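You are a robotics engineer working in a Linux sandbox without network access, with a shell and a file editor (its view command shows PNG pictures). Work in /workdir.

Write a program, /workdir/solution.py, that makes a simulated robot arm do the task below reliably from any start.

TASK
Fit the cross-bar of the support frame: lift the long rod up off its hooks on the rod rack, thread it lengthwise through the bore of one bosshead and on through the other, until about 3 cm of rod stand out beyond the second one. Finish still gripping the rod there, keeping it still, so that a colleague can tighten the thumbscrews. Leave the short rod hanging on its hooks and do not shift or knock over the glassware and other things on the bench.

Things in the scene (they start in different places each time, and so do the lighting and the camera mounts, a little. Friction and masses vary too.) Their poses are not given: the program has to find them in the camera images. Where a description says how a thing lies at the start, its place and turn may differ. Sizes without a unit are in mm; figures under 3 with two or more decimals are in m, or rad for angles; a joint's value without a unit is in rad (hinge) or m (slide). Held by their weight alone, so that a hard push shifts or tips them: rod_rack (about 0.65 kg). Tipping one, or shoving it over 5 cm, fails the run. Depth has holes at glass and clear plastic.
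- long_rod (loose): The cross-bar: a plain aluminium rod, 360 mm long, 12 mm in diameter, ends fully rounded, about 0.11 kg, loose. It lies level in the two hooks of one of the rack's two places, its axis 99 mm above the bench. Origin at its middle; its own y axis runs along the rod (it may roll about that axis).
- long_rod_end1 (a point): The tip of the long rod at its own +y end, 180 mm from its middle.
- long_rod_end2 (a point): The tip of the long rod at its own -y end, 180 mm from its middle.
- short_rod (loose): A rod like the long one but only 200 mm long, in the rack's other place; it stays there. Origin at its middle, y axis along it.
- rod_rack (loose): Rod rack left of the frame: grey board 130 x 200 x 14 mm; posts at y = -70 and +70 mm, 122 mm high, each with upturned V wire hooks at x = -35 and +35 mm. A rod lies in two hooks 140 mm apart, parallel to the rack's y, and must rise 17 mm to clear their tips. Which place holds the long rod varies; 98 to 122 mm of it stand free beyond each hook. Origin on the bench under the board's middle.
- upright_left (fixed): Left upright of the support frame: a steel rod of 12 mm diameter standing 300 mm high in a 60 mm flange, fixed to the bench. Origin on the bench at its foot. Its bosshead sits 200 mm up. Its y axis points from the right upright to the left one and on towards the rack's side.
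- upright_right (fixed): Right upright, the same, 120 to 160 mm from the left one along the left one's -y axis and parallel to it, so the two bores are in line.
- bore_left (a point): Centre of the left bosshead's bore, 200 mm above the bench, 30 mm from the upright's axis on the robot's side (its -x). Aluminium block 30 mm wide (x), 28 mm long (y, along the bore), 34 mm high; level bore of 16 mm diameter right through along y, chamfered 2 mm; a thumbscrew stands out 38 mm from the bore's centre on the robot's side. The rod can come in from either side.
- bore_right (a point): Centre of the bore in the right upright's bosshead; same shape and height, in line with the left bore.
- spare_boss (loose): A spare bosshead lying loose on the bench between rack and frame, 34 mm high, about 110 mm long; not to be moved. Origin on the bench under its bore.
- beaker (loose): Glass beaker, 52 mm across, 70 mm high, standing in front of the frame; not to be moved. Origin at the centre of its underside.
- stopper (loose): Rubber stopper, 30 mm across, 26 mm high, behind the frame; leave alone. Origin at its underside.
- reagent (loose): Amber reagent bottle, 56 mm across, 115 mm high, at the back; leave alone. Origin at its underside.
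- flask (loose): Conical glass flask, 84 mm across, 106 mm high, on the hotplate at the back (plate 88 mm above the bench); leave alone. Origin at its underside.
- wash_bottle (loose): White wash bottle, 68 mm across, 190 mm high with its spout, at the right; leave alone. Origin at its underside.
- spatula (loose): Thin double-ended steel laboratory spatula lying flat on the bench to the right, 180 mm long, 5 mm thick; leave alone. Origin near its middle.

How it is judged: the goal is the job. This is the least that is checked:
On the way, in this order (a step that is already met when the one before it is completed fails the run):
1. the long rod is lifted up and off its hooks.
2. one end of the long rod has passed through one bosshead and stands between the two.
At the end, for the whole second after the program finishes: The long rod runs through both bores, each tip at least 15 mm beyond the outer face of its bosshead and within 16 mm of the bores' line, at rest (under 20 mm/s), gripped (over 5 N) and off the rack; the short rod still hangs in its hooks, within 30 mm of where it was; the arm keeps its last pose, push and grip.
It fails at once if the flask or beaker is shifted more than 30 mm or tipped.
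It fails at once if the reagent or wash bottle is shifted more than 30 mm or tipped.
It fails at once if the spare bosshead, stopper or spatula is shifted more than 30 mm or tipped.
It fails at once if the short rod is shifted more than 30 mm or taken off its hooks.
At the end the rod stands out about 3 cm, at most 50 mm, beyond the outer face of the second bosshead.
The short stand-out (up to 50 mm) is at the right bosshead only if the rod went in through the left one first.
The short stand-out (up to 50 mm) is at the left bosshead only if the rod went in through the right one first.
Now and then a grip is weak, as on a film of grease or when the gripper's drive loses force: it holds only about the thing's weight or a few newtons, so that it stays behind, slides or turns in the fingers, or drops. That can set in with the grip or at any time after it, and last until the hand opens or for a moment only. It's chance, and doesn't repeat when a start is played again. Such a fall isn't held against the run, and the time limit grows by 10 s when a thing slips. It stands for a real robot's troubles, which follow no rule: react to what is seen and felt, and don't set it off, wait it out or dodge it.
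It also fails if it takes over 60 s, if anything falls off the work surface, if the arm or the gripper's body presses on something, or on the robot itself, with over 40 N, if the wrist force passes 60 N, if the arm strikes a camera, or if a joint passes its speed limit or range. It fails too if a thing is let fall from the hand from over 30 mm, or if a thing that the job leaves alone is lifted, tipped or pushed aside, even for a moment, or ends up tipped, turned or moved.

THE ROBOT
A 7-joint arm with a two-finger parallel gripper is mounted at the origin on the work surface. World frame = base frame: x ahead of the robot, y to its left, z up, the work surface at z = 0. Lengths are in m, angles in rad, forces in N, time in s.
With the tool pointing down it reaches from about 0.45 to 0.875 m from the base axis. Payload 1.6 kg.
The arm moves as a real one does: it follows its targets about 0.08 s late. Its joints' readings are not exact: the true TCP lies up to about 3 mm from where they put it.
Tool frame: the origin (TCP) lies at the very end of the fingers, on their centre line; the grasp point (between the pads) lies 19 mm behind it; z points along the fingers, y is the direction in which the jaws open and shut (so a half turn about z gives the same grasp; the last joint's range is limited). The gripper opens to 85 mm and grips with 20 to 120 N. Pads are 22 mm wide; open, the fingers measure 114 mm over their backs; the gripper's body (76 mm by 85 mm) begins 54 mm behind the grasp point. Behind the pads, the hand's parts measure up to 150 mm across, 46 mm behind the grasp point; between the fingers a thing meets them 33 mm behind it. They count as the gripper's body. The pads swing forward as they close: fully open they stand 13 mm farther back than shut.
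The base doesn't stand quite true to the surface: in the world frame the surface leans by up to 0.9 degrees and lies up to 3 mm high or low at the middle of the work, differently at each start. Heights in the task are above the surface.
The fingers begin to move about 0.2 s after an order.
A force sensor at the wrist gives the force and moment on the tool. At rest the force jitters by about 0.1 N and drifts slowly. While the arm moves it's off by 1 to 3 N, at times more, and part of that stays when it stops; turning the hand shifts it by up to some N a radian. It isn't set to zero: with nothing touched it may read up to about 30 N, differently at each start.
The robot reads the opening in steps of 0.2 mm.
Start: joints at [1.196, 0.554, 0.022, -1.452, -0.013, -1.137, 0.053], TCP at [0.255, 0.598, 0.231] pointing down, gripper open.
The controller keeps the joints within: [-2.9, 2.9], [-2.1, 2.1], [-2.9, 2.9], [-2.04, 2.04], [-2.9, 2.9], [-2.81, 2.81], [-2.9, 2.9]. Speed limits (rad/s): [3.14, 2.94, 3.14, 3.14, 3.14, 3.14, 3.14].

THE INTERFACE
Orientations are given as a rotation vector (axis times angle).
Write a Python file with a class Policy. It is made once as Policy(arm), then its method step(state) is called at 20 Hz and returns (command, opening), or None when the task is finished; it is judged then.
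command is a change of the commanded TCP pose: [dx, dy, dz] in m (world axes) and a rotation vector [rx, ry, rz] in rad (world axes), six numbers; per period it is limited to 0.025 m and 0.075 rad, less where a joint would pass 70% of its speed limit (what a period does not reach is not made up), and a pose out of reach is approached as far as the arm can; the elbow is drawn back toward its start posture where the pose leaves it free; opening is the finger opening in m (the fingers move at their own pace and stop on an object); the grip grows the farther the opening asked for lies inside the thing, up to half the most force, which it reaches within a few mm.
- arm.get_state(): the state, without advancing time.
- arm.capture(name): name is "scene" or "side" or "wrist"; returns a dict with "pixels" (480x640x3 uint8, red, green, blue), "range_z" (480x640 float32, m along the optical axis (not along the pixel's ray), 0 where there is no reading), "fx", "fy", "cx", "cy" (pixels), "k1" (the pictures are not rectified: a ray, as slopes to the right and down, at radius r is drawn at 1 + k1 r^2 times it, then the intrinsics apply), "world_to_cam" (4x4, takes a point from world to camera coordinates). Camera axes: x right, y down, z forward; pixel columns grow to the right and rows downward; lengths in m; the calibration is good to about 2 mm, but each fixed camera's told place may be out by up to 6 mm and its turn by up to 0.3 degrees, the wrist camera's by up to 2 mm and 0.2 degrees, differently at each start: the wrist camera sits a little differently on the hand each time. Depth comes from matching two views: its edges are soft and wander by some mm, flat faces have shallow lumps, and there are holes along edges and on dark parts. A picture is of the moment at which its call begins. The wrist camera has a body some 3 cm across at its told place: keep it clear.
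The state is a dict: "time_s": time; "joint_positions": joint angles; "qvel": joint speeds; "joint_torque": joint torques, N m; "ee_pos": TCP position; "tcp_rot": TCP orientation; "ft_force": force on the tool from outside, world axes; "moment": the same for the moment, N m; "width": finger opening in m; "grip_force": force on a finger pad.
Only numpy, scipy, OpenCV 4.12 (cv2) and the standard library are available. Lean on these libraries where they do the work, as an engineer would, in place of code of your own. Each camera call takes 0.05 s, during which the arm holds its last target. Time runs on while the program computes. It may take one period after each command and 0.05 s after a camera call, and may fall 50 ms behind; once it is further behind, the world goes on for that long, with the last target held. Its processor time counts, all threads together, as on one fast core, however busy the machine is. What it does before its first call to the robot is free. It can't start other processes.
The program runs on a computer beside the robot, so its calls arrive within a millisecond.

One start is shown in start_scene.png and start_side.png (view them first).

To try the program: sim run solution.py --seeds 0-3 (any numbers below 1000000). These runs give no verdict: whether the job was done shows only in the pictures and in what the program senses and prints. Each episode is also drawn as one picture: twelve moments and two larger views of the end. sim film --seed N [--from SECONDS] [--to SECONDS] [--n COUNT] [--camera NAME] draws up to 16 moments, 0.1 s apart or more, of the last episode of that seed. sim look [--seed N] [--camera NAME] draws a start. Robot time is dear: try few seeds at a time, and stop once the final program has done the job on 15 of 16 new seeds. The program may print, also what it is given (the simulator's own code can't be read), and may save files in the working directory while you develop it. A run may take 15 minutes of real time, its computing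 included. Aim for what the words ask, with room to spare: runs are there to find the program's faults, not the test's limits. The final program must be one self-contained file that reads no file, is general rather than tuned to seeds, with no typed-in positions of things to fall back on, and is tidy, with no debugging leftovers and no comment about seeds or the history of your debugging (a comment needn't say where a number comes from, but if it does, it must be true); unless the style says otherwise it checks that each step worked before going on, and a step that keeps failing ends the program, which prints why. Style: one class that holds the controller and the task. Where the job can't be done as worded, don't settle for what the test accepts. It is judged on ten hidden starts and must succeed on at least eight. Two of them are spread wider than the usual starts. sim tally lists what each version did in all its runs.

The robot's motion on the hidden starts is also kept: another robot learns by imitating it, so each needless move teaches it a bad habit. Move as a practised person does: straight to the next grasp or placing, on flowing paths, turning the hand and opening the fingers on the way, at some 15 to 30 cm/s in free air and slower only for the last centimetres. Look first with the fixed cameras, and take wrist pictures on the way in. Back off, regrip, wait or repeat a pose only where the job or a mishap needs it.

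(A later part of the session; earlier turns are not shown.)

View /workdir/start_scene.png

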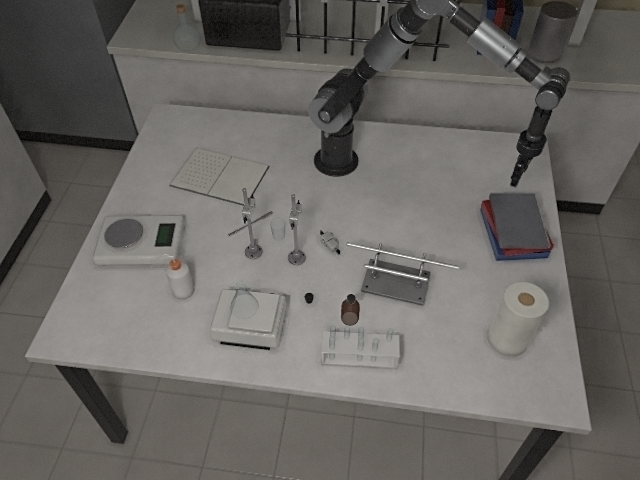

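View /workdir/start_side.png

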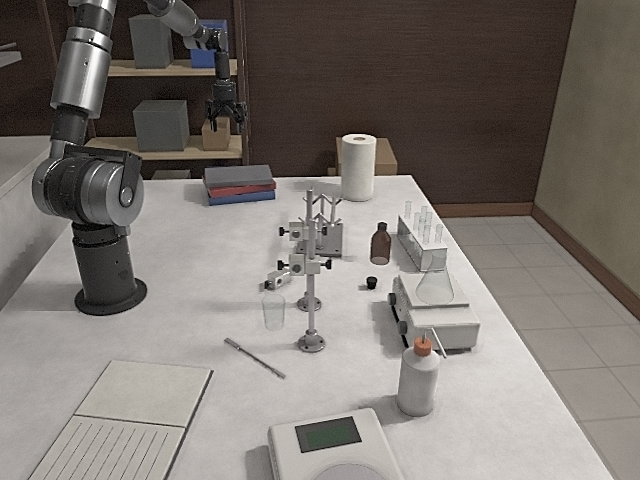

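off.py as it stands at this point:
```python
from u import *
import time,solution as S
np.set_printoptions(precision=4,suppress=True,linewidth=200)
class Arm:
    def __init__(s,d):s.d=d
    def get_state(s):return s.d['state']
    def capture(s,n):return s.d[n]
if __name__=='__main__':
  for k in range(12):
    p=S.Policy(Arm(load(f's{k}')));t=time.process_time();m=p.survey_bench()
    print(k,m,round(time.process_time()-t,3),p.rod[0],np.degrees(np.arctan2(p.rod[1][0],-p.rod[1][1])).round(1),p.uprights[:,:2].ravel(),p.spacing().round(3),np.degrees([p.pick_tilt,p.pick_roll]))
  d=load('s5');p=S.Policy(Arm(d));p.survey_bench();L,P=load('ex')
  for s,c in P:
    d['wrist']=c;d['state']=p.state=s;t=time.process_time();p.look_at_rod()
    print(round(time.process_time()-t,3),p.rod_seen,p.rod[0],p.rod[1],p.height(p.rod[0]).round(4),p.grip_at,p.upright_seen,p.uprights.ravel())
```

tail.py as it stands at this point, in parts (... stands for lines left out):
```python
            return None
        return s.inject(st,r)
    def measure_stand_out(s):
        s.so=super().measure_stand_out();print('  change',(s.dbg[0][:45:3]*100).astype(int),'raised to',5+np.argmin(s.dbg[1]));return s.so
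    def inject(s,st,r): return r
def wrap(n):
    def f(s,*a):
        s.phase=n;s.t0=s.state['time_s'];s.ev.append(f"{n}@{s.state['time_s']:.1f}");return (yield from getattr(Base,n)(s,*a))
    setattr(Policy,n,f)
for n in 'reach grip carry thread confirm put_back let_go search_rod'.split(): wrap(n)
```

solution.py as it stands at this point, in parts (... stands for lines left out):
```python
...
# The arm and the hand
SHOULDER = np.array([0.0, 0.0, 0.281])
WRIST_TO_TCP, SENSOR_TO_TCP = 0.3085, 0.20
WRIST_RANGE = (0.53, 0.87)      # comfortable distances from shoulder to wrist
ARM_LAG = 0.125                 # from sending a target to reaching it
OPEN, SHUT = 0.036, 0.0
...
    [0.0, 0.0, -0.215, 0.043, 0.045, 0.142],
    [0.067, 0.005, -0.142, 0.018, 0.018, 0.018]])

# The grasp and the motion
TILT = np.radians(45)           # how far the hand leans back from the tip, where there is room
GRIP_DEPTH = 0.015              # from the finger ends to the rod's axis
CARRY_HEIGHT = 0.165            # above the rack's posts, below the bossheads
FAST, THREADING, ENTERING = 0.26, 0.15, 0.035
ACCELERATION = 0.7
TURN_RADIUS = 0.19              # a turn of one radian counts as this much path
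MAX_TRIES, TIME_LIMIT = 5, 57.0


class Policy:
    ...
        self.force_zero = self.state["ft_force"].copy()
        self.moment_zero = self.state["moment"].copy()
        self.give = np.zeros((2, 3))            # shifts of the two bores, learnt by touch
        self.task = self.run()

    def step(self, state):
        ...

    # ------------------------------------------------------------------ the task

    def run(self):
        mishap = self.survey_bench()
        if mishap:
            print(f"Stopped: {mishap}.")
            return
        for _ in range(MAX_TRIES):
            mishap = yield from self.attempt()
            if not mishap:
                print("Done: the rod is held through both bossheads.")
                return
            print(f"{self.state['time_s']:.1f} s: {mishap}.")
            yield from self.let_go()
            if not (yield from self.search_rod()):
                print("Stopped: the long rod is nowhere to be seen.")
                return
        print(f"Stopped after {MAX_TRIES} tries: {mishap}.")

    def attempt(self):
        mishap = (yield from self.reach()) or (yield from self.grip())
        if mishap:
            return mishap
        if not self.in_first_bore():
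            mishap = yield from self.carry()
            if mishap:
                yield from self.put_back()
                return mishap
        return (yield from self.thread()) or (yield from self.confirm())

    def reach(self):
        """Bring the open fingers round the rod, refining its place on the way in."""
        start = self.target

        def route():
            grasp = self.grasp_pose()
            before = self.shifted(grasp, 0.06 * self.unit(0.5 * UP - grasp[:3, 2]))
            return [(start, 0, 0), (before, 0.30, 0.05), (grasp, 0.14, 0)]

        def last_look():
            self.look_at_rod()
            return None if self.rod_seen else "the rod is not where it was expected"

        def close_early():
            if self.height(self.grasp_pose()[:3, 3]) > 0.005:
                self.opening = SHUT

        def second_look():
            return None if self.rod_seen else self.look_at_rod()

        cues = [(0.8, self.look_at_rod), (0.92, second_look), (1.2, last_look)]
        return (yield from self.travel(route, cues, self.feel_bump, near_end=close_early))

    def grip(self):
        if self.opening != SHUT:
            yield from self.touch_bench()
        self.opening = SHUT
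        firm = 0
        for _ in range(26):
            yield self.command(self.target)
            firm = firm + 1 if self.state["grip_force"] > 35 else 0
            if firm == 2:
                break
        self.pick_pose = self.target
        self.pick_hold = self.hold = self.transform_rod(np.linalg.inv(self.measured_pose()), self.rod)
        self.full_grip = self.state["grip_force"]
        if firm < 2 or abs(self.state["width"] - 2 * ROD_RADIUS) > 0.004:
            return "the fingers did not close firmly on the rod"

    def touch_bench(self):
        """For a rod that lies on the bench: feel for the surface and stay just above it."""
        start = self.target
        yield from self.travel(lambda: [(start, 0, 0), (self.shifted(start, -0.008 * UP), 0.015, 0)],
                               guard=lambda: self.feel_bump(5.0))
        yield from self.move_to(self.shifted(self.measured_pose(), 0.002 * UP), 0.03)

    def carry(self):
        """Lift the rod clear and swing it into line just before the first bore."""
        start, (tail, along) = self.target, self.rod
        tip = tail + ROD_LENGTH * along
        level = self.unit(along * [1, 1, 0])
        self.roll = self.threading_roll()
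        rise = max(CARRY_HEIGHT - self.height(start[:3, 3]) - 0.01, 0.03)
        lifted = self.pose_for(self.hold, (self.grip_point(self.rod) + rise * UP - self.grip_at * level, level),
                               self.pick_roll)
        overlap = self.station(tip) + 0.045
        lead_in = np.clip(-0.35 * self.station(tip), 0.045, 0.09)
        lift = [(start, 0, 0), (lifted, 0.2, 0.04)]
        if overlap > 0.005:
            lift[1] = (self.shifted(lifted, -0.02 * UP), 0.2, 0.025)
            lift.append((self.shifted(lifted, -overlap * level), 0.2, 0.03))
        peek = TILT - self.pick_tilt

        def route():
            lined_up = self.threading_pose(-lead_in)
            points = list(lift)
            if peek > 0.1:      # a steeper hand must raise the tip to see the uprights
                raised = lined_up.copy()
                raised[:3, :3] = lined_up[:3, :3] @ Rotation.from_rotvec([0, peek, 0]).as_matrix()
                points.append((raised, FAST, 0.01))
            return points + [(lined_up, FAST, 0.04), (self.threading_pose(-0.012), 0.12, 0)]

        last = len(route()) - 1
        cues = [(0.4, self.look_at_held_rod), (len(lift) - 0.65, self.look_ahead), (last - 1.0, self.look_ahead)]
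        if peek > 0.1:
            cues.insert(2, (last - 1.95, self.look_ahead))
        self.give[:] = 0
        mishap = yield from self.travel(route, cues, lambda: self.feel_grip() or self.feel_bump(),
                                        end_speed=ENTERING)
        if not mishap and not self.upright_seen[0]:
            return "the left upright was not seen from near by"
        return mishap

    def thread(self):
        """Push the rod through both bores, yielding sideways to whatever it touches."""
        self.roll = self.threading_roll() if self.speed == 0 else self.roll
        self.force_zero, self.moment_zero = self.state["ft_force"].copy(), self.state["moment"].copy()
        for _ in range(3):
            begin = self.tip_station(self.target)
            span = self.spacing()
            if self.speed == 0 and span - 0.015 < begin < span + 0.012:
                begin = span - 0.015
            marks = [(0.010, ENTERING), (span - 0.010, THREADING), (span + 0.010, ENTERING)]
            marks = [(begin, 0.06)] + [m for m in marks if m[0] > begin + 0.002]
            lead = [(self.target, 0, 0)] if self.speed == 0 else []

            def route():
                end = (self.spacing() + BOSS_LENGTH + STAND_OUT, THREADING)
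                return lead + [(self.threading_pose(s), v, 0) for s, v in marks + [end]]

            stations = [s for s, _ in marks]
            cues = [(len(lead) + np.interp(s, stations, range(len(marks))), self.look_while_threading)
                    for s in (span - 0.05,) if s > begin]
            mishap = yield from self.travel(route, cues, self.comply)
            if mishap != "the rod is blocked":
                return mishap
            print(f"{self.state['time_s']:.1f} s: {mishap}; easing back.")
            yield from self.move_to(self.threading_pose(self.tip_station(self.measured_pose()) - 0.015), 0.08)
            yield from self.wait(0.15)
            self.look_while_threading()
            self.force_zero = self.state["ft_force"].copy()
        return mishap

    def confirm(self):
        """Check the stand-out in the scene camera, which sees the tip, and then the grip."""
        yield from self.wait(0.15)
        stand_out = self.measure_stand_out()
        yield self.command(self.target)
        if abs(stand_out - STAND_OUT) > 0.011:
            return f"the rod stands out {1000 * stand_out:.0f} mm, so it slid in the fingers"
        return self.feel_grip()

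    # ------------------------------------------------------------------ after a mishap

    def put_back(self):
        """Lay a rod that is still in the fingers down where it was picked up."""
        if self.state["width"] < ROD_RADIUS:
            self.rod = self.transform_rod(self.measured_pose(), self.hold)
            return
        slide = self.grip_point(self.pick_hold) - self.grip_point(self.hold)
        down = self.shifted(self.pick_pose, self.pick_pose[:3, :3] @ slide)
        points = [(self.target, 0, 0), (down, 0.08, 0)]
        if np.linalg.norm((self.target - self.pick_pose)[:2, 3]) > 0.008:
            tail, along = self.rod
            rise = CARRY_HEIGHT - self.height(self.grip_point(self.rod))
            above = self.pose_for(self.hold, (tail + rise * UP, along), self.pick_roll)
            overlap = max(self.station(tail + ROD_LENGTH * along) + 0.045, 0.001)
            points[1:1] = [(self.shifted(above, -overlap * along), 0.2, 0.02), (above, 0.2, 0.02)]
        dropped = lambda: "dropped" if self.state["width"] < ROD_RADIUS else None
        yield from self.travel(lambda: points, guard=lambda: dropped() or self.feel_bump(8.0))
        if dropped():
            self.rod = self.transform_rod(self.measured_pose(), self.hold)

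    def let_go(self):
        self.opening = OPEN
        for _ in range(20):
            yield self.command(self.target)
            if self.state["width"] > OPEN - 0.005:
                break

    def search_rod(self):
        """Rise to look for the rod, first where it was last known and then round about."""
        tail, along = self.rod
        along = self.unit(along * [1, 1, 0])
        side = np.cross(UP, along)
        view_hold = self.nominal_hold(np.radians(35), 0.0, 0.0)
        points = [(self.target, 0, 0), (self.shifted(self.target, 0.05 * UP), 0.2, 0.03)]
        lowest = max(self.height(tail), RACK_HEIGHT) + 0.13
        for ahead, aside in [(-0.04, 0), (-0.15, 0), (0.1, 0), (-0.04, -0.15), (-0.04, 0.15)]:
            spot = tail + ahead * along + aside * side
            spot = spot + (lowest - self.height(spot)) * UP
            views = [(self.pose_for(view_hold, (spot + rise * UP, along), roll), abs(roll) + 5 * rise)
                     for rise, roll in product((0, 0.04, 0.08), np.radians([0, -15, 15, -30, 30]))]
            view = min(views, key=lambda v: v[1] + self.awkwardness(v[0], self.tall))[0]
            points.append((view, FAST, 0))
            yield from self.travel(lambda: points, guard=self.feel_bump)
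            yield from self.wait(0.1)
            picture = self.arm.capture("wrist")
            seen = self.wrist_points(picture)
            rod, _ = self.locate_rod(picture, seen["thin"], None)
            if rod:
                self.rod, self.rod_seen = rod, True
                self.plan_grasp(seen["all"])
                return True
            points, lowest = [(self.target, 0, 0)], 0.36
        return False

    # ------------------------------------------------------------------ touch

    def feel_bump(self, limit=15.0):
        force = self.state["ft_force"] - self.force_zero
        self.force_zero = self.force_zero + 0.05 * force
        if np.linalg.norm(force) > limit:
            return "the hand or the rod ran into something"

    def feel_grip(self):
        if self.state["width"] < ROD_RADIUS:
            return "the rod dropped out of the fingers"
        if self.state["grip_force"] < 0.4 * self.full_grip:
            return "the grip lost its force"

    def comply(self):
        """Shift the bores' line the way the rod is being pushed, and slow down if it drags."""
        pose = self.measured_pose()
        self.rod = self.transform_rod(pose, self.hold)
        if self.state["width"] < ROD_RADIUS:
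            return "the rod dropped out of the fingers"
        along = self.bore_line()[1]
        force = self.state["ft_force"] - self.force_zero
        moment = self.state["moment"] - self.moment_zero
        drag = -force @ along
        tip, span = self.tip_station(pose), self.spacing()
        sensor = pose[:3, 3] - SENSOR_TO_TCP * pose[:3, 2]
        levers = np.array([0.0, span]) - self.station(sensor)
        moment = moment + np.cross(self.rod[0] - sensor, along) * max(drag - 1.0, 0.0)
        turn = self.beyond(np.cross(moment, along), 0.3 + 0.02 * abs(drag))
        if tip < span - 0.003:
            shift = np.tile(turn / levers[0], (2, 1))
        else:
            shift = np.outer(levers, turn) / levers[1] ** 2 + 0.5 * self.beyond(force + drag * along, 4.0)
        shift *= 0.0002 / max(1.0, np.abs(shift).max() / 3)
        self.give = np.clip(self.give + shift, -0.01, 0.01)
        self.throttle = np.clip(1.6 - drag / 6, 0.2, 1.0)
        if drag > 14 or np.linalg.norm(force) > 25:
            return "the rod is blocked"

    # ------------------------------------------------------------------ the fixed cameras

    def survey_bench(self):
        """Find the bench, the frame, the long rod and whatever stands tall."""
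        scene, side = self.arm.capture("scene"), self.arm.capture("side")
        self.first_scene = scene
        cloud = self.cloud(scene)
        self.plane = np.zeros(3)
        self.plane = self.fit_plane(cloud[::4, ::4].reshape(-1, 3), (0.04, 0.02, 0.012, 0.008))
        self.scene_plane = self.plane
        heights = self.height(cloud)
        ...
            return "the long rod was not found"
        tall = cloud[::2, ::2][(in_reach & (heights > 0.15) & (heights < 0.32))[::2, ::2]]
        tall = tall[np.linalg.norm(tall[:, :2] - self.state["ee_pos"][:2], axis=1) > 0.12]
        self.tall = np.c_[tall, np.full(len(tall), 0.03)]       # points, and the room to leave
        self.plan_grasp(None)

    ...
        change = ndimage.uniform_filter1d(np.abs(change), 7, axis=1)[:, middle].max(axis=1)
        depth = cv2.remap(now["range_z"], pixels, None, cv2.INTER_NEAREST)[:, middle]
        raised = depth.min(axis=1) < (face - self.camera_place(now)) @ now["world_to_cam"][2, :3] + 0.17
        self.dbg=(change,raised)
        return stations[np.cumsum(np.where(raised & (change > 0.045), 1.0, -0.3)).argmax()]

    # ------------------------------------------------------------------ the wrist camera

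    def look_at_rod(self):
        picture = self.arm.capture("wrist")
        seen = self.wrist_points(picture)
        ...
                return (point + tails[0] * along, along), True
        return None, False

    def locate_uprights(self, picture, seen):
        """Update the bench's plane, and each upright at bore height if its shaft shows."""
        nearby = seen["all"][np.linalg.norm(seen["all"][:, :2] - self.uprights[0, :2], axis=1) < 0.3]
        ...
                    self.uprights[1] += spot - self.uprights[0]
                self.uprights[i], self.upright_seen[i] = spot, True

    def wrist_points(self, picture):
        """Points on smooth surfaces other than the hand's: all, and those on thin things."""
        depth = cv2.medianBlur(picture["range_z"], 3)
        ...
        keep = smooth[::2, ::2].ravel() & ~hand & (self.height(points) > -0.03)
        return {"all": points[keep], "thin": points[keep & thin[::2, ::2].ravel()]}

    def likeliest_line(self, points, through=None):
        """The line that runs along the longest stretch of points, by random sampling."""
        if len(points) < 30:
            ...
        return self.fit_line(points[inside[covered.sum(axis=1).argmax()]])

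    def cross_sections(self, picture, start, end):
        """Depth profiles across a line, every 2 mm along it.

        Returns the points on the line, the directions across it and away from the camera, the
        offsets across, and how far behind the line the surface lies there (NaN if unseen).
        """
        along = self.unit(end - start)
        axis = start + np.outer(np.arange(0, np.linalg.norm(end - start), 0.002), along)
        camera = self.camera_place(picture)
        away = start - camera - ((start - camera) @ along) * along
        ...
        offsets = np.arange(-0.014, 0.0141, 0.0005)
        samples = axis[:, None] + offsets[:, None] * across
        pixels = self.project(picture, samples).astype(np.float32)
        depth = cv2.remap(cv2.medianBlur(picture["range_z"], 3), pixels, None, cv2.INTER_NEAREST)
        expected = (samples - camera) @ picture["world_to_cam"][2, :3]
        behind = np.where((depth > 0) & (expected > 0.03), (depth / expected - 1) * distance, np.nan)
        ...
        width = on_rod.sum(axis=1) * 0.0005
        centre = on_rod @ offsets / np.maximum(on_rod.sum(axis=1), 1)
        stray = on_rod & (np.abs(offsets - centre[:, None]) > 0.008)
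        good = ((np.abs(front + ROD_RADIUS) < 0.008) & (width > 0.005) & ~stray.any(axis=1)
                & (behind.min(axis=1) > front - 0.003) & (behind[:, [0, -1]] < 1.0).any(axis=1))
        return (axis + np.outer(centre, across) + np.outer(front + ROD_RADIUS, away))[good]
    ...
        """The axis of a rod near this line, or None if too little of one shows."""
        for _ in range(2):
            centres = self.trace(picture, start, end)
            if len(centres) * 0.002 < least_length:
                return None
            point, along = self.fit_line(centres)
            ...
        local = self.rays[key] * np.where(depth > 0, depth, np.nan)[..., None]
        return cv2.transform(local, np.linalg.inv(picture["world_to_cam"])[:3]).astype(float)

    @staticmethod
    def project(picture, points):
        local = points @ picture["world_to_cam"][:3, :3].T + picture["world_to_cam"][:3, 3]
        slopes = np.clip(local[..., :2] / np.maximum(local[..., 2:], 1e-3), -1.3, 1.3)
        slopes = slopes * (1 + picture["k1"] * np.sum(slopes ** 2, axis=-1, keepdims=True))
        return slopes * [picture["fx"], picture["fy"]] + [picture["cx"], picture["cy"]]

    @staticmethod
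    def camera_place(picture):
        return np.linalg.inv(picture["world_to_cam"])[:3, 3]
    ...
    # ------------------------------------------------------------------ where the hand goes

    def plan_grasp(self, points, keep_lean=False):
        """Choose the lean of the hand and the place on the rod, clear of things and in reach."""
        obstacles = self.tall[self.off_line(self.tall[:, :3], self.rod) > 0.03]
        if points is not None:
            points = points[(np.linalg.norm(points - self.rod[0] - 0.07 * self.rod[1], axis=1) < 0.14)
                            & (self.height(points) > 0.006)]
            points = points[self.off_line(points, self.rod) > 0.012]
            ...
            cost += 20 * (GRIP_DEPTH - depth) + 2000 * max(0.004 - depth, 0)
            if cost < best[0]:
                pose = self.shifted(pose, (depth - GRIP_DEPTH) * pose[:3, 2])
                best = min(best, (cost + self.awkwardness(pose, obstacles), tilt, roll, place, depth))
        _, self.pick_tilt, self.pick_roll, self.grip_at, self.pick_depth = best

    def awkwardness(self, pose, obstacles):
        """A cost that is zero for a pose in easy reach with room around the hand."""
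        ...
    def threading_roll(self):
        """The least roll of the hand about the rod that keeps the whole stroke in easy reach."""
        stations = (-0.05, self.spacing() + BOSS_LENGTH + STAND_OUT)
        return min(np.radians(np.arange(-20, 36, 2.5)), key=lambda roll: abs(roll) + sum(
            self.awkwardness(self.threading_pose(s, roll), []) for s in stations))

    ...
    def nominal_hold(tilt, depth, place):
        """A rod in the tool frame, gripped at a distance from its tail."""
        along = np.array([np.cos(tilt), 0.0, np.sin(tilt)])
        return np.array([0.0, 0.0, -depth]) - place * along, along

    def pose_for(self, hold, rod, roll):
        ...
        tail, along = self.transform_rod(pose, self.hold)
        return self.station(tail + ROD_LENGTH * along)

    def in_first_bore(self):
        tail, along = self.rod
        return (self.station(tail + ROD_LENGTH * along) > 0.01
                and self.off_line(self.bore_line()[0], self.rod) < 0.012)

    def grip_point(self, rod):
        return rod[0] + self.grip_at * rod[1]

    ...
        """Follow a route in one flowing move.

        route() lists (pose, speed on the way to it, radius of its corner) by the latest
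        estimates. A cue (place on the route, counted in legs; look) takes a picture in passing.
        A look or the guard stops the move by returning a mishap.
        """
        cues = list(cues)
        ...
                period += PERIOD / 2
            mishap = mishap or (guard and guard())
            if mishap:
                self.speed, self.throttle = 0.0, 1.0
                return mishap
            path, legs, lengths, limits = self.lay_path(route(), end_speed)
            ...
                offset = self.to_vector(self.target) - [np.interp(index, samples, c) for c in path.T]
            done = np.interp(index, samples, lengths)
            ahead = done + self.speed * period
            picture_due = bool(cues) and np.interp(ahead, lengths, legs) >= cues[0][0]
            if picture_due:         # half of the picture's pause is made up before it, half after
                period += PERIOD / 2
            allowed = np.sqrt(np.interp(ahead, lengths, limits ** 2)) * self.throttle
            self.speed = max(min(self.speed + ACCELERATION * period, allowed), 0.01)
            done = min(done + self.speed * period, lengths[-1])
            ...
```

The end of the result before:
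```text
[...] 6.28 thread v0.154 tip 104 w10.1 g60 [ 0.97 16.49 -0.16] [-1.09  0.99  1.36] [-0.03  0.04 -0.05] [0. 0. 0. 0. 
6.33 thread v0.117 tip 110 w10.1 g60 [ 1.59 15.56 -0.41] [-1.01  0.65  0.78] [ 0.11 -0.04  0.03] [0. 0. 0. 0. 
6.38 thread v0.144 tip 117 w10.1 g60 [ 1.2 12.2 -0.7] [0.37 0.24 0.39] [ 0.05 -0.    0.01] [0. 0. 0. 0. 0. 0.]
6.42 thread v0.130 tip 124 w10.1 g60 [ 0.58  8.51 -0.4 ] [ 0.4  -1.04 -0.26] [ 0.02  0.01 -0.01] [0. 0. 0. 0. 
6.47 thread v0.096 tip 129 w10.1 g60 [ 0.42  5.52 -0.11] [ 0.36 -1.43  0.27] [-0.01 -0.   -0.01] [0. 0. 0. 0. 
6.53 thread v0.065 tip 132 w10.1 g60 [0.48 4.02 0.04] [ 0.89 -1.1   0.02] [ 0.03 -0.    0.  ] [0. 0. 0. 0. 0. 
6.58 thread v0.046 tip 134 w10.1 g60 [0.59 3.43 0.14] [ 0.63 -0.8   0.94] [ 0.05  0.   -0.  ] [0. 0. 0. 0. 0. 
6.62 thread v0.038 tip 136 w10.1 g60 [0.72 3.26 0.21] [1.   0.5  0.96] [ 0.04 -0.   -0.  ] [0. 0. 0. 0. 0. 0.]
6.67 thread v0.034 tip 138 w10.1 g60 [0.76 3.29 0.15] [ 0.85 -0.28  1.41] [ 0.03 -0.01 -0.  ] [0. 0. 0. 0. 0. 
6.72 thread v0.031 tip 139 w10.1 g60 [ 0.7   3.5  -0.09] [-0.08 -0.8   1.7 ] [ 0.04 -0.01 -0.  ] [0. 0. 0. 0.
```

```bash
cd /workdir; python3 - <<'E'
from off import *
np.set_printoptions(precision=2)
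for k in (0,15,16,17,18,19):
    L,P,E,S_=load(f'r{k}');d={'scene':P[0][2],'side':P[1][2],'state':L[0][0]};p=S.Policy(Arm(d))
    e=[e for t,ph,e,_ in E if ph=='carry'][0];y=(e['hold'][0]+e['grip_at']*e['hold'][1])[1]*1e3
    for n,st,c in P[2:4]:
        T=p.to_pose(st);X=(p.cloud(c).reshape(-1,3)-T[:3,3])@T[:3,:3];o=[]
        for z0,z1,x0 in((-.035,-.005,.007),(-.08,-.05,.015),(-.06,-.04,.012)):
            Q=X[(X[:,2]>z0)&(X[:,2]<z1)&(X[:,0]>x0)&(X[:,0]<.03)&(abs(X[:,1])<.04)&(abs(X[:,1])>.005)]
            a,b=Q[Q[:,1]>0,1],Q[Q[:,1]<0,1]
            o+=[(np.median(a)+np.median(b))*500,(np.percentile(a,10)+np.percentile(b,90))*500]
        print(k,round(y,2),np.array(o))
E
```

```text
0 -0.61 [-0.24 -0.43 -0.6  -0.41 -0.39 -0.34]
0 -0.61 [-0.41 -0.51 -0.55 -0.42 -0.38 -0.46]
15 -2.58 [-2.22 -2.41 -2.2  -2.23 -2.07 -2.47]
15 -2.58 [-2.28 -2.45 -2.19 -2.23 -1.82 -1.18]
16 -0.93 [-0.9  -0.98 -0.65 -0.65 -0.59 -1.13]
16 -0.93 [-0.95 -0.98 -0.74 -0.7  -0.88 -1.07]
17 -1.08 [-0.88 -0.9  -0.92 -0.7  -0.61  0.46]
17 -1.08 [-0.85 -0.9  -0.84 -0.82 -1.23  1.37]
18 -1.2 [-0.45 -0.89 -0.97 -0.84 -0.93 -1.06]
18 -1.2 [-0.26 -0.79 -1.   -0.9  -0.74 -1.02]
19 -0.87 [-0.4  -0.47 -0.52 -0.37 -0.41 -0.46]
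19 -0.87 [-0.11 -0.47 -0.53 -0.33 -0.37 -0.38]
```

```bash
cd /workdir; python3 - <<'E'
s=open('solution.py').read()
def rep(a,b):
    global s
    assert s.count(a)==1,(a,s.count(a));s=s.replace(a,b)
def block(a,b,new):
    global s
    i=s.index(a);j=s.index(b,i);s=s[:i]+new+s[j:]

block("    def run(self):","    # ------------------------------------------------------------------ touch",'''    def run(self):
        mishap = self.survey_bench()
        if mishap:
            print(f"Stopped: {mishap}.")
            return
        for tries in range(1, MAX_TRIES + 1):
            mishap = yield from self.attempt()
            if not mishap:
                print("Done: the rod is held through both bossheads.")
                return
            if tries == MAX_TRIES:
                print(f"Stopped after {tries} tries: {mishap}.")
                return
            print(f"{self.state['time_s']:.1f} s: {mishap}; gripping afresh.")
            yield from self.let_go()
            if not (self.rod_seen and self.sight_rod()) and not (yield from self.search_rod()):
                print("Stopped: the long rod was not found where the hand can get at it.")
                return

    def attempt(self):
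        mishap = (yield from self.reach()) or (yield from self.grip())
        if mishap:
            return mishap
        threaded = self.in_first_bore(self.rod)
        mishap = None if threaded else (yield from self.carry())
        mishap = mishap or (yield from self.thread(from_rest=threaded))
        if not mishap:
            return (yield from self.confirm())
        yield from self.halt()
        self.rod_seen = False
        in_view = self.holding() and self.measure_hold()
        if threaded or self.in_first_bore(self.held_rod()) or not self.holding():
            self.rod = self.held_rod()
        else:
            yield from self.put_back(in_view)
        return mishap

    def reach(self):
        """Bring the open fingers round the rod, refining its place on the way in."""
        start = self.target
        near = np.linalg.norm((self.grasp_pose() - start)[:3, 3]) < 0.02
        low = self.height(self.grasp_pose()[:3, 3]) < 0.05

        def route():
            grasp = self.grasp_pose()
            if near:
                return [(start, 0, 0), (grasp, 0.05, 0)]
            before = self.shifted(grasp, (0.15 if low else 0.06) * self.unit(0.5 * UP - grasp[:3, 2]))
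            return [(start, 0, 0), (before, 0.30, 0.05), (grasp, 0.10 if low else 0.14, 0)]

        def look():
            self.sight_rod()

        def last_look():
            self.sight_rod()
            return None if self.rod_seen else "the rod is not where it was expected"

        def close_early():      # the fingers answer late
            self.opening = OPEN if self.on_bench() else SHUT

        unseen = lambda: not self.rod_seen
        cues = [] if near else [(0.8, look, unseen), (0.92, look, unseen), (1.6 if low else 1.2, last_look, None)]
        mishap = yield from self.travel(route, cues, self.feel_bump, near_end=close_early)
        if mishap:
            self.rod_seen = False
            yield from self.halt()
        return mishap

    def grip(self):
        if self.on_bench():
            yield from self.touch_bench()
        self.opening = SHUT
        firm = 0
        for _ in range(26):
            yield self.command(self.target)
            firm = firm + 1 if self.state["grip_force"] > 35 else 0
            if firm == 2:
                break
        self.pick_pose = self.target
        self.pick_hold = self.hold = self.transform_rod(np.linalg.inv(self.measured_pose()), self.rod)
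        self.give = np.zeros((2, 3))
        self.roll = self.threading_roll()
        if abs(self.state["width"] - 2 * ROD_RADIUS) > 0.004:
            self.rod_seen = False
            return "the fingers did not close on the rod"
        if firm < 2:
            return "the grip is weak"

    def carry(self):
        """Lift the rod clear and swing it into line just before the first bore."""
        start, (tail, along) = self.target, self.rod
        level = self.unit(along * [1, 1, 0])
        grip = self.grip_point(self.rod)
        grip = grip + max(CARRY_HEIGHT - self.height(grip), 0.03) * UP
        lifted = self.pose_for(self.hold, (grip - self.grip_at * level, level), self.pick_roll)
        distance = -self.station(tail + ROD_LENGTH * along)
        lead_in = np.clip(0.35 * distance, TIP_ROOM, 0.09)
        lift = [(start, 0, 0), (lifted, 0.2, 0.04)]
        if distance < TIP_ROOM - 0.005:     # the tip must also draw back to get past the bosshead
            lift[1:] = [(self.shifted(lifted, -0.02 * UP), 0.2, 0.025),
                        (self.shifted(lifted, (distance - TIP_ROOM) * level), 0.2, 0.03)]
        peek = TILT - self.pick_tilt > 0.2 and not self.upright_seen[0]

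        def route():
            lined_up = self.threading_pose(-lead_in)
            points = list(lift)
            if peek:                        # a steep hand must raise the tip to see the uprights
                raised = lined_up.copy()
                raised[:3, :3] = raised[:3, :3] @ Rotation.from_euler("y", TILT - self.pick_tilt).as_matrix()
                points.append((raised, FAST, 0.01))
            return points + [(lined_up, FAST, 0.04), (self.threading_pose(-0.013), 0.12, 0)]

        def look(frame_too=True):
            if not self.measure_hold(frame_too):
                return "the rod is not to be seen in the hand"
            turned = np.degrees(np.linalg.norm(self.hold[1] - self.pick_hold[1]))
            return f"the rod turned {turned:.0f} degrees in the fingers" if turned > 3 else None

        def last_look():
            return look() or (None if self.upright_seen[0] else "the left upright was not seen from near by")

        worthwhile = lambda: not self.upright_seen[0] or self.state["time_s"] - self.last_look > 0.5
        cues = [(0.4, lambda: look(frame_too=False), None), (len(lift) - 0.6, look, None),
                (len(lift), look, worthwhile), (len(route()) - 1.04, last_look, None)]
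        return (yield from self.travel(route, cues, lambda: self.feel_grip() or self.feel_bump(), ENTERING))

    def thread(self, from_rest):
        """Push the rod through both bores, yielding sideways to whatever it touches."""
        def look():             # the bore now steadies the rod, so a slip is only allowed for
            if not (self.measure_hold(frame_too=True) and self.in_first_bore(self.held_rod(), 0.0)):
                return "the rod is not in the first bore"

        self.force_zero, self.moment_zero = self.state["ft_force"].copy(), self.state["moment"].copy()
        for pushes in range(1, 4):
            begin, span = self.tip_station(self.target), self.spacing()
            if from_rest and span - 0.015 < begin < span + 0.012:
                begin = span - 0.015
            marks = [(0.010, ENTERING), (span - 0.010, THREADING), (span + 0.010, ENTERING)]
            marks = [(begin, 0.06)] + [mark for mark in marks if mark[0] > begin + 0.002]
            lead = [(self.target, 0, 0)] if from_rest else []

            def route():
                end = (self.spacing() + BOSS_LENGTH + STAND_OUT, THREADING)
                return lead + [(self.threading_pose(station), speed, 0) for station, speed in marks + [end]]

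            places = np.interp((0.035, span - 0.02), [mark[0] for mark in marks], range(len(marks)))
            cues = [(len(lead) + place, look, None) for place in places if place > 0]
            mishap = yield from self.travel(route, cues, self.comply)
            if mishap != BLOCKED:
                return mishap
            yield from self.move_to(self.threading_pose(self.tip_station(self.measured_pose()) - 0.015), 0.08)
            yield from self.wait(0.2)
            if pushes == 3 or not self.measure_hold(frame_too=True):
                return mishap
            print(f"{self.state['time_s']:.1f} s: {mishap}; pushing again.")
            self.force_zero, from_rest = self.state["ft_force"].copy(), True

    def confirm(self):
        """Check the stand-out with the scene camera, which sees the tip, and then the grip."""
        yield from self.wait(0.15)
        stand_out = self.measure_stand_out()
        yield self.command(self.target)
        self.rod = self.held_rod()
        if abs(stand_out - STAND_OUT) > 0.010:
            self.rod_seen = False
            return "the tip is not where it should be, so the rod has slid in the fingers"
        return self.feel_grip()

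    # ------------------------------------------------------------------ after a mishap

    def halt(self):
        """Stop where the hand is, not where it was heading."""
        pose = self.measured_pose()
        for _ in range(4):
            yield self.command(pose)

    def put_back(self, in_view):
        """Lay a rod that is still in the fingers down where it was picked up.

        A rod that hangs too steeply to be carried is lowered on the spot.
        """
        slide = self.grip_point(self.pick_hold) - self.grip_point(self.hold)
        down = self.shifted(self.pick_pose, self.pick_pose[:3, :3] @ slide)
        sag = max((self.pick_pose[:3, :3] @ (self.pick_hold[1] - self.hold[1]))[2], 0.0)
        points = [(self.target, 0, 0)]
        if np.linalg.norm((self.target - self.pick_pose)[:2, 3]) < 0.008:
            self.rod_seen = True
        elif in_view and sag < 0.45:
            tail, along = self.rod
            droop = sag * (ROD_LENGTH - self.grip_at) * UP
            above = self.shifted(down, (CARRY_HEIGHT - self.height(self.grip_point(self.rod))) * UP + droop)
            clear = self.target
            excess = self.tip_station(clear) + TIP_ROOM
            if excess > 0.002:
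                clear = self.shifted(clear, -excess * self.bore_line()[1])
                points.append((clear, 0.1, 0.01))
            rise = max(above[2, 3] - clear[2, 3], 0.005)
            points.append((self.shifted(clear, rise * UP), 0.15, 0.02))
            excess = self.station(tail + ROD_LENGTH * along) + TIP_ROOM
            if excess > 0.005:
                points.append((self.shifted(above, -excess * along), 0.2, 0.02))
            points.append((above, 0.2, 0.015))
        else:
            down = self.shifted(self.target, (0.03 - self.height(self.target[:3, 3])) * UP)
            self.rod = self.transform_rod(down, self.pick_hold)
        points.append((down, 0.07, 0))
        if (yield from self.travel(lambda: points, guard=lambda: self.feel_drop() or self.feel_bump(12.0))):
            yield from self.halt()
            self.rod = self.transform_rod(self.measured_pose(), self.pick_hold)

    def let_go(self):
        self.opening = OPEN
        for _ in range(20):
            yield self.command(self.target)
            if self.state["width"] > OPEN - 0.002:
                break

    def search_rod(self):
        """Rise to look for the rod, first where it was last known and then round about."""
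        tail, along = self.rod
        along = self.unit(along * [1, 1, 0])
        side = np.cross(UP, along)
        view_hold = self.nominal_hold(np.radians(38), 0.0, 0.0)
        rise = max(0.05, 0.16 - self.height(self.target[:3, 3]))
        points = [(self.target, 0, 0), (self.shifted(self.target, rise * UP), 0.2, 0.03)]
        lowest = max(self.height(tail), RACK_HEIGHT) + 0.13
        for ahead, aside in [(-0.02, 0), (-0.02, 0), (-0.15, 0), (0.12, 0), (0, -0.15), (0, 0.15)]:
            spot = tail + ahead * along + aside * side
            spot = spot + (lowest - self.height(spot)) * UP
            views = [(self.pose_for(view_hold, (spot + rise * UP, along), roll), abs(roll) + 5 * rise)
                     for rise, roll in product((0, 0.04, 0.08), np.radians([0, -15, 15, -30, 30]))]
            points.append((min(views, key=lambda v: v[1] + self.awkwardness(v[0], self.tall))[0], FAST, 0))
            if (yield from self.travel(lambda: points, guard=self.feel_bump)):
                yield from self.halt()
            yield from self.wait(0.1)
            picture, seen = self.wrist_view()
            rod = self.identify_rod(picture, seen["thin"])
            if rod:
                self.rod, self.rod_seen = rod, True
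                self.locate_uprights(picture, seen)
                if self.plan_grasp(seen["all"]):
                    return True
            points, lowest = [(self.target, 0, 0)], max(lowest, 0.36)
        return False

    def touch_bench(self):
        """For a rod that lies on the bench: feel for the surface and stay just above it."""
        start = self.target
        yield from self.travel(lambda: [(start, 0, 0), (self.shifted(start, -0.009 * UP), 0.015, 0)],
                               guard=lambda: self.feel_bump(4.0))
        yield from self.move_to(self.shifted(self.measured_pose(), 0.002 * UP), 0.03)

''')
block("    def feel_grip(self):","        along = self.bore_line()[1]",'''    def holding(self):
        return self.state["width"] > ROD_RADIUS

    def feel_drop(self):
        return None if self.holding() else "the rod dropped out of the fingers"

    def feel_grip(self):
        return self.feel_drop() or ("the grip lost its force" if self.state["grip_force"] < 25 else None)

    def comply(self):
        """Shift the bores' line the way the rod is being pushed, and slow down if it drags."""
        pose = self.measured_pose()
''')
rep("np.cross(self.rod[0] - sensor, along)","np.cross(self.held_rod()[0] - sensor, along)")
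rep('''            return "the rod is blocked"
''','''            return BLOCKED
        return self.feel_grip() if tip < BOSS_LENGTH / 2 else self.feel_drop()
''')
rep("MAX_TRIES, TIME_LIMIT = 5, 57.0",'MAX_TRIES, TIME_LIMIT = 5, 57.0\nBLOCKED = "the rod is blocked"')
rep("FAST, THREADING","TIP_ROOM = 0.045                # left between the tip and the bosshead when passing it\nFAST, THREADING")
rep("        self.task = self.run()","        self.finger_centre = 0.0                # where the wrist camera sees the jaws' middle\n        self.last_look = 0.0\n        self.task = self.run()")

block("    def look_at_rod(self):","    def locate_uprights",'''    def sight_rod(self):
        """Refine the place of the lying rod. The first sight of an end also settles the grasp."""
        picture, seen = self.wrist_view()
        self.locate_uprights(picture, seen)
        near = seen["thin"][self.off_line(seen["thin"], self.rod) < (0.015 if self.rod_seen else 0.035)]
        found = self.follow_line(picture, self.likeliest_line(near), self.rod[1])
        if found is None or found["along"] @ self.rod[1] < 0.98:
            return False
        expected = (self.rod[0] - found["point"]) @ found["along"]
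        tails = [t for t in found["tails"] if abs(t - expected) < (0.008 if self.rod_seen else 0.035)]
        self.rod = (found["point"] + (tails + [expected])[0] * found["along"], found["along"])
        if tails and not self.rod_seen:
            self.rod_seen = True
            self.plan_grasp(seen["all"], keep_lean=True)
        return True

    def identify_rod(self, picture, points):
        """The long rod among these points, wherever it lies: round, straight and long enough."""
        rods = []
        for _ in range(7):
            guess = self.likeliest_line(points)
            if guess is None:
                break
            points = points[self.off_line(points, guess) > 0.012]
            found = self.follow_line(picture, guess, self.bore_line()[1])
            if (found and found["tails"] and np.ptp(found["tails"]) < 0.02 and abs(found["along"][2]) < 0.8
                    and 0.2 < found["length"] < ROD_LENGTH + 0.02 and found["round"] > 0.17
                    and (found["length"] > 0.24 or found["round"] > 0.19 and self.passes_bore(guess))):
                rods.append((found["round"], found["point"] + found["tails"][0] * found["along"], found["along"]))
        return max(rods, key=lambda rod: rod[0])[1:] if rods else None

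    def follow_line(self, picture, guess, forward):
        """Trace a rod along a guessed line: its axis, the length that shows and that looks round,
        and where its tail lies along the axis by each end that shows."""
        if guess is None:
            return None
        point, along = guess[0], guess[1] * np.sign(guess[1] @ forward)
        line = self.trace_line(picture, point - 0.2 * along, point + 0.2 * along, 0.07)
        if line is None:
            return None
        point, along = line
        ends, visible = self.trace_ends(picture, point, along)
        centres = self.trace(picture, point + ends[0] * along, point + (ends[1] + 0.004) * along)
        return {"point": point, "along": along, "length": ends[1] - ends[0],
                "round": SECTION_STEP * np.sum(self.off_line(centres, line) < 0.0015),
                "tails": [tail for tail, shows in zip((ends[0], ends[1] - ROD_LENGTH), visible) if shows]}

    def measure_hold(self, frame_too=False):
        """Measure how the rod lies in the hand. False if it does not show."""
        picture, seen = self.wrist_view()
        pose = seen["pose"]
        rod = self.transform_rod(pose, self.hold)
        grip = self.grip_point(rod)
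        line = self.trace_line(picture, grip + 0.025 * rod[1], grip + 0.24 * rod[1], 0.04)
        if line is None:
            local = (seen["thin"] - pose[:3, 3]) @ pose[:3, :3]
            between = (np.abs(local[:, 1]) < 0.012) & (np.linalg.norm(local, axis=1) < 0.16)
            guess = self.likeliest_line(seen["thin"][between], through=grip)
            if guess:
                along = guess[1] * np.sign(guess[1] @ (guess[0] - grip))
                origin = guess[0] + ((grip - guess[0]) @ along) * along
                line = self.trace_line(picture, origin + 0.025 * along, origin + 0.24 * along, 0.04)
        if line is None:
            return False
        point, along = line
        rod = (point + ((grip - point) @ along - self.grip_at) * along, along)
        self.hold = self.transform_rod(np.linalg.inv(pose), rod)
        if frame_too:
            self.locate_uprights(picture, seen)
        return True

''')
block("    def wrist_points(self, picture):","    def likeliest_line",'''    def wrist_view(self):
        """A wrist picture, the hand's pose in it, and its points: all, and those on thin things."""
        pose = self.to_pose(self.arm.get_state())
        picture = self.arm.capture("wrist")
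        self.last_look = self.state["time_s"]
        depth = picture["filled"] = cv2.medianBlur(picture["range_z"], 3)
        smooth = (depth > 0) & (cv2.morphologyEx(depth, cv2.MORPH_GRADIENT, np.ones((3, 3))) < 0.03 * depth)
        thin = cv2.morphologyEx(depth, cv2.MORPH_CLOSE, np.ones((45, 45))) - depth > 0.006
        points = self.cloud(picture, 2).reshape(-1, 3)
        x, y, z = ((points - pose[:3, 3]) @ pose[:3, :3]).T
        if not self.rod_seen and self.opening == OPEN:
            pads = y[(np.abs(z + 0.02) < 0.015) & (x > 0.007) & (x < 0.02) & (np.abs(y) < 0.04)]
            if min(np.sum(pads > 0.01), np.sum(pads < -0.01)) > 20:
                faces = np.percentile(pads[pads > 0.01], 10), np.percentile(pads[pads < -0.01], 90)
                self.finger_centre = np.clip(np.mean(faces), -0.004, 0.004)
        hand = (z < -0.04) | ((z < 0.006) & (x < 0.02))
        keep = smooth[::2, ::2].ravel() & ~hand & (self.height(points) > -0.03)
        return picture, {"pose": pose, "all": points[keep], "thin": points[keep & thin[::2, ::2].ravel()]}

''')
rep('cv2.medianBlur(picture["range_z"], 3), pixels','picture["filled"], pixels')
rep("np.linalg.norm(end - start), 0.002)","np.linalg.norm(end - start), SECTION_STEP)")
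rep("len(centres) * 0.002","len(centres) * SECTION_STEP")
rep("across a line, every 2 mm along it","across a line, at even steps along it")
rep("\n# The grasp and the motion","\nSECTION_STEP = 0.002            # between the depth profiles that trace a rod\n\n# The grasp and the motion")
rep("(width > 0.005)","(width > 0.006)")
rep('''    @staticmethod
    def nominal_hold(tilt, depth, place):''','''    def nominal_hold(self, tilt, depth, place):''')
rep("np.array([0.0, 0.0, -depth]) - place","np.array([0.0, self.finger_centre, -depth]) - place")
block("    def in_first_bore(self):","    def grip_point",'''    def held_rod(self):
        return self.transform_rod(self.measured_pose(), self.hold)

    def passes_bore(self, line):
        return self.off_line(self.bore_line()[0], line) < 0.009

    def in_first_bore(self, rod, least=BOSS_LENGTH):
        return self.passes_bore(rod) and self.station(rod[0] + ROD_LENGTH * rod[1]) > least

    def on_bench(self):
        return self.height(self.grip_point(self.rod)) < 1.5 * ROD_RADIUS

''')
rep('''clear of things and in reach."""''','''clear of things and in reach.

        False if even the best choice would run into something.
        """''')
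rep('''                best = min(best, (cost + self.awkwardness(pose, obstacles), tilt, roll, place, depth))
        _, self.pick_tilt, self.pick_roll, self.grip_at, self.pick_depth = best
''','''                awkward = self.awkwardness(pose, obstacles)
                best = min(best, (cost + awkward, awkward, tilt, roll, place, depth))
        _, awkward, self.pick_tilt, self.pick_roll, self.grip_at, self.pick_depth = best
        return awkward < 3.0
''')
rep("""        self.tall = np.c_[tall,""","""        shafts = self.uprights[:, None] + np.outer(np.arange(-0.18, 0.11, 0.02), UP)
        tall = np.vstack([tall, shafts.reshape(-1, 3)])
        self.tall = np.c_[tall,""")
rep("WRIST_RANGE = (0.53, 0.87)","WRIST_RANGE = (0.51, 0.87)")
rep("np.arange(-20, 36, 2.5)","np.arange(-20, 46, 2.5)")
rep("""A cue (place on the route, counted in legs; look) takes a picture in passing.
        A look or the guard stops the move by returning a mishap.""","""A cue (place on the route counted in legs, look, condition or None) takes a
        picture in passing. A look or the guard stops the move by returning a mishap.""")
rep("""            picture_due = bool(cues) and np.interp(ahead, lengths, legs) >= cues[0][0]
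""","""            picture_due = bool(cues) and np.interp(ahead, lengths, legs) >= cues[0][0]
            if picture_due and cues[0][2] and not cues[0][2]():
                picture_due, cues = False, cues[1:]
""")
rep("""self.speed, self.throttle = 0.0, 1.0""","""self.speed, self.throttle = 0.0, 1.0""")
rep("        self.dbg=(change,raised)\n","")
open('solution.py','w').write(s)
s=open('tail.py').read()
s=s.replace("print('  change',(s.dbg[0][:45:3]*100).astype(int),'raised to',5+np.argmin(s.dbg[1]));","")
s=s.replace("def f(s,*a):","def f(s,*a,**k):").replace("(s,*a))","(s,*a,**k))")
s=s.replace("    def inject(s,st,r): return r","""    def inject(s,st,r): return r
    def identify_rod(s,pic,pts):
        r=super().identify_rod(pic,pts);k=int(time.time()*1000)%10**7
        pickle.dump((pic,s.state,s.snap(),s.arm.pics[:2]),open(f'd/q{k}.pkl','wb'));print(f'  search q{k}',r and (r[0].round(3),r[1].round(2)));return r
    def put_back(s,v):
        print('  put_back in_view',v,'turn',np.degrees(np.arctan2(s.hold[1][2],s.hold[1][0])).round(1),'grip',s.grip_point(s.hold)*1e3,'force',round(s.state['grip_force'],1),'width',s.state['width']);return super().put_back(v)""").replace("confirm put_back","confirm")
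open('tail.py','w').write(s)
E
cat > go.sh <<'E'
cat solution.py tail.py $2 > dev.py; sim run dev.py --seeds $1 | grep -v -e printed -e drawn | sed 's/(forces smoothed.*limit)//'
E
sh go.sh 6-15
```

```text
seed 6: stopped at 26.52 s: the program stopped with an error, or used up its computing time (26.52 s, 0.07 s of it while the program computed)
  peaks : {'wrist_N': 4.56, 'joint_speed': 0.38}
    Traceback (most recent call last):
      File "/workdir/dev.py", line 1046, in step
        k=len([f for f in os.listdir('d') if f.startswith('r')]);pickle.dump((s.log,s.arm.pics,s.est,s.snap()),open(f'd/r{k}.pkl','wb'))
                                                                 ~~~~~~~~~~~^^^^^^^^^^^^^^^^^^^^^^^^^^^^^^^^^^^^^^^^^^^^^^^^^^^^^^^^^^^^
    OSError: [Errno 27] File too large
    2.7 s: the rod is not where it was expected; gripping afresh.
      search q3379606 (array([0.425, 0.461, 0.102]), array([ 0.29, -0.96, -0.01]))
      put_back in_view True turn 48.6 grip [ -0.0943  -0.6741 -14.901 ] force 58.7 width 0.010122
    6.6 s: the rod turned 4 degrees in the fingers; gripping afresh.
      put_back in_view True turn 45.4 grip [  0.1569  -0.5638 -15.6037] force 59.8 width 0.010122
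    13.2 s: the left upright was not seen from near by; gripping afresh.
      search q3404167 (array([0.426, 0.46 , 0.103]), array([ 0.29, -0.96, -0.01]))
      put_back in_view True turn 45.5 grip [ -0.2894  -0.7741 -15.106 ] force 59.7 width 0.010122
    22.3 s: the left upright was not seen from near by; gripping afresh.
      search q3417855 (array([0.424, 0.461, 0.103]), array([ 0.29, -0.96, -0.01]))
      put_back in_view True turn 47.3 grip [ -1.2525  -0.9712 -14.0012] force 60.5 width 0.009881000000000001
    Stopped after 5 tries: the grip lost its force.
seed 7: ran (9.66 s, 0.06 s of it while the program computed)
  peaks : {'wrist_N': 3.52, 'joint_speed': 0.34}
    Done: the rod is held through both bossheads.
    r20 reach@0.0 grip@3.4 carry@3.6 thread@5.3 confirm@8.0 tilt/roll/at/roll [45.  0.  0.] 0.066
      maxF 2.5 maxM 0.13 give [0. 0. 0. 0. 0. 0.] standout 0.029
seed 8: ran (10.36 s, 0.06 s of it while the program computed)
  peaks : {'wrist_N': 2.72, 'joint_speed': 0.35}
    Done: the rod is held through both bossheads.
    r21 reach@0.0 grip@3.2 carry@3.3 thread@5.8 confirm@8.6 tilt/roll/at/roll [45.  0. 45.] 0.066
      maxF 3.0 maxM 0.09 give [0. 0. 0. 0. 0. 0.] standout 0.026000000000000002
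seed 9: stopped at 21.32 s: the program stopped with an error, or used up its computing time (21.32 s, 0.07 s of it while the program computed)
  peaks : {'wrist_N': 8.73, 'joint_speed': 0.35}
    Traceback (most recent call last):
      File "/workdir/dev.py", line 1046, in step
        k=len([f for f in os.listdir('d') if f.startswith('r')]);pickle.dump((s.log,s.arm.pics,s.est,s.snap()),open(f'd/r{k}.pkl','wb'))
                                                                 ~~~~~~~~~~~^^^^^^^^^^^^^^^^^^^^^^^^^^^^^^^^^^^^^^^^^^^^^^^^^^^^^^^^^^^^
    OSError: [Errno 27] File too large
      put_back in_view True turn 47.6 grip [ -1.012   -0.334  -14.6589] force 59.9 width 0.010122
    4.0 s: the grip lost its force; gripping afresh.
      put_back in_view True turn 51.6 grip [ -1.5223  -0.2084 -14.0971] force 62.7 width 0.009881000000000001
    11.3 s: the rod is not in the first bore; gripping afresh.
      search q3406609 None
      search q3408314 (array([0.541, 0.461, 0.095]), array([ 0.03, -1.  ,  0.01]))
    Done: the rod is held through both bossheads.
seed 10: ran (10.02 s, 0.17 s of it while the program computed)
  peaks : {'wrist_N': 3.02, 'joint_speed': 0.35}
    Done: the rod is held through both bossheads.
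    r22 reach@0.0 grip@3.2 carry@3.3 thread@5.2 confirm@8.2 tilt/roll/at/roll [45.  0.  0.] 0.082
      maxF 3.3 maxM 0.14 give [0. 0. 0. 0. 0. 0.] standout 0.026000000000000002
seed 11: ran (9.82 s, 0.17 s of it while the program computed)
  peaks : {'wrist_N': 3.15, 'joint_speed': 0.37}
    Done: the rod is held through both bossheads.
    r23 reach@0.0 grip@3.3 carry@3.4 thread@5.3 confirm@8.0 tilt/roll/at/roll [45.  0.  0.] 0.066
      maxF 2.3 maxM 0.10 give [0. 0. 0. 0. 0. 0.] standout 0.029
seed 12: ran (9.34 s, 0.09 s of it while the program computed)
  peaks : {'wrist_N': 2.96, 'joint_speed': 0.46}
    Done: the rod is held through both bossheads.
    r26 reach@0.0 grip@3.2 carry@3.3 thread@4.8 confirm@7.6 tilt/roll/at/roll [45.  0.  7.] 0.082
      maxF 3.0 maxM 0.16 give [0. 0. 0. 0. 0. 0.] standout 0.029
seed 13: ran (9.37 s, 0.07 s of it while the program computed)
  peaks : {'wrist_N': 2.85, 'joint_speed': 0.35}
    Done: the rod is held through both bossheads.
    r27 reach@0.0 grip@3.3 carry@3.4 thread@5.0 confirm@7.7 tilt/roll/at/roll [45.  0.  0.] 0.066
      maxF 3.1 maxM 0.10 give [0. 0. 0. 0. 0. 0.] standout 0.027
seed 14: ran (12.47 s, 0.07 s of it while the program computed)
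  peaks : {'wrist_N': 2.86, 'joint_speed': 0.37}
    2.8 s: the rod is not where it was expected; gripping afresh.
      search q3434680 (array([0.464, 0.462, 0.094]), array([ 0.21, -0.98,  0.  ]))
    Done: the rod is held through both bossheads.
    r28 reach@0.0 let_go@2.8 search_rod@2.8 reach@4.1 grip@5.5 carry@5.6 thread@8.0 confirm@10.8 tilt/roll/at/roll [45.  0. 30.] 0.074
      maxF 2.8 maxM 0.10 give [0. 0. 0. 0. 0. 0.] standout 0.026000000000000002
seed 15: ran (18.71 s, 0.16 s of it while the program computed)
  peaks : {'wrist_N': 3.23, 'joint_speed': 0.39}
    8.2 s: the tip is not where it should be, so the rod has slid in the fingers; gripping afresh.
      search q3447638 None
      search q3449062 None
      search q3450414 None
      search q3452154 None
      search q3453701 None
      search q3455623 None
    Stopped: the long rod was not found where the hand can get at it.
    r29 reach@0.0 grip@3.1 carry@3.2 thread@5.0 confirm@8.0 let_go@8.2 search_rod@8.6 tilt/roll/at/roll [45.  0.  0.] 0.082
      maxF 3.0 maxM 0.12 give [0. 0. 0. 0. 0. 0.] standout 0.04
10 run
```

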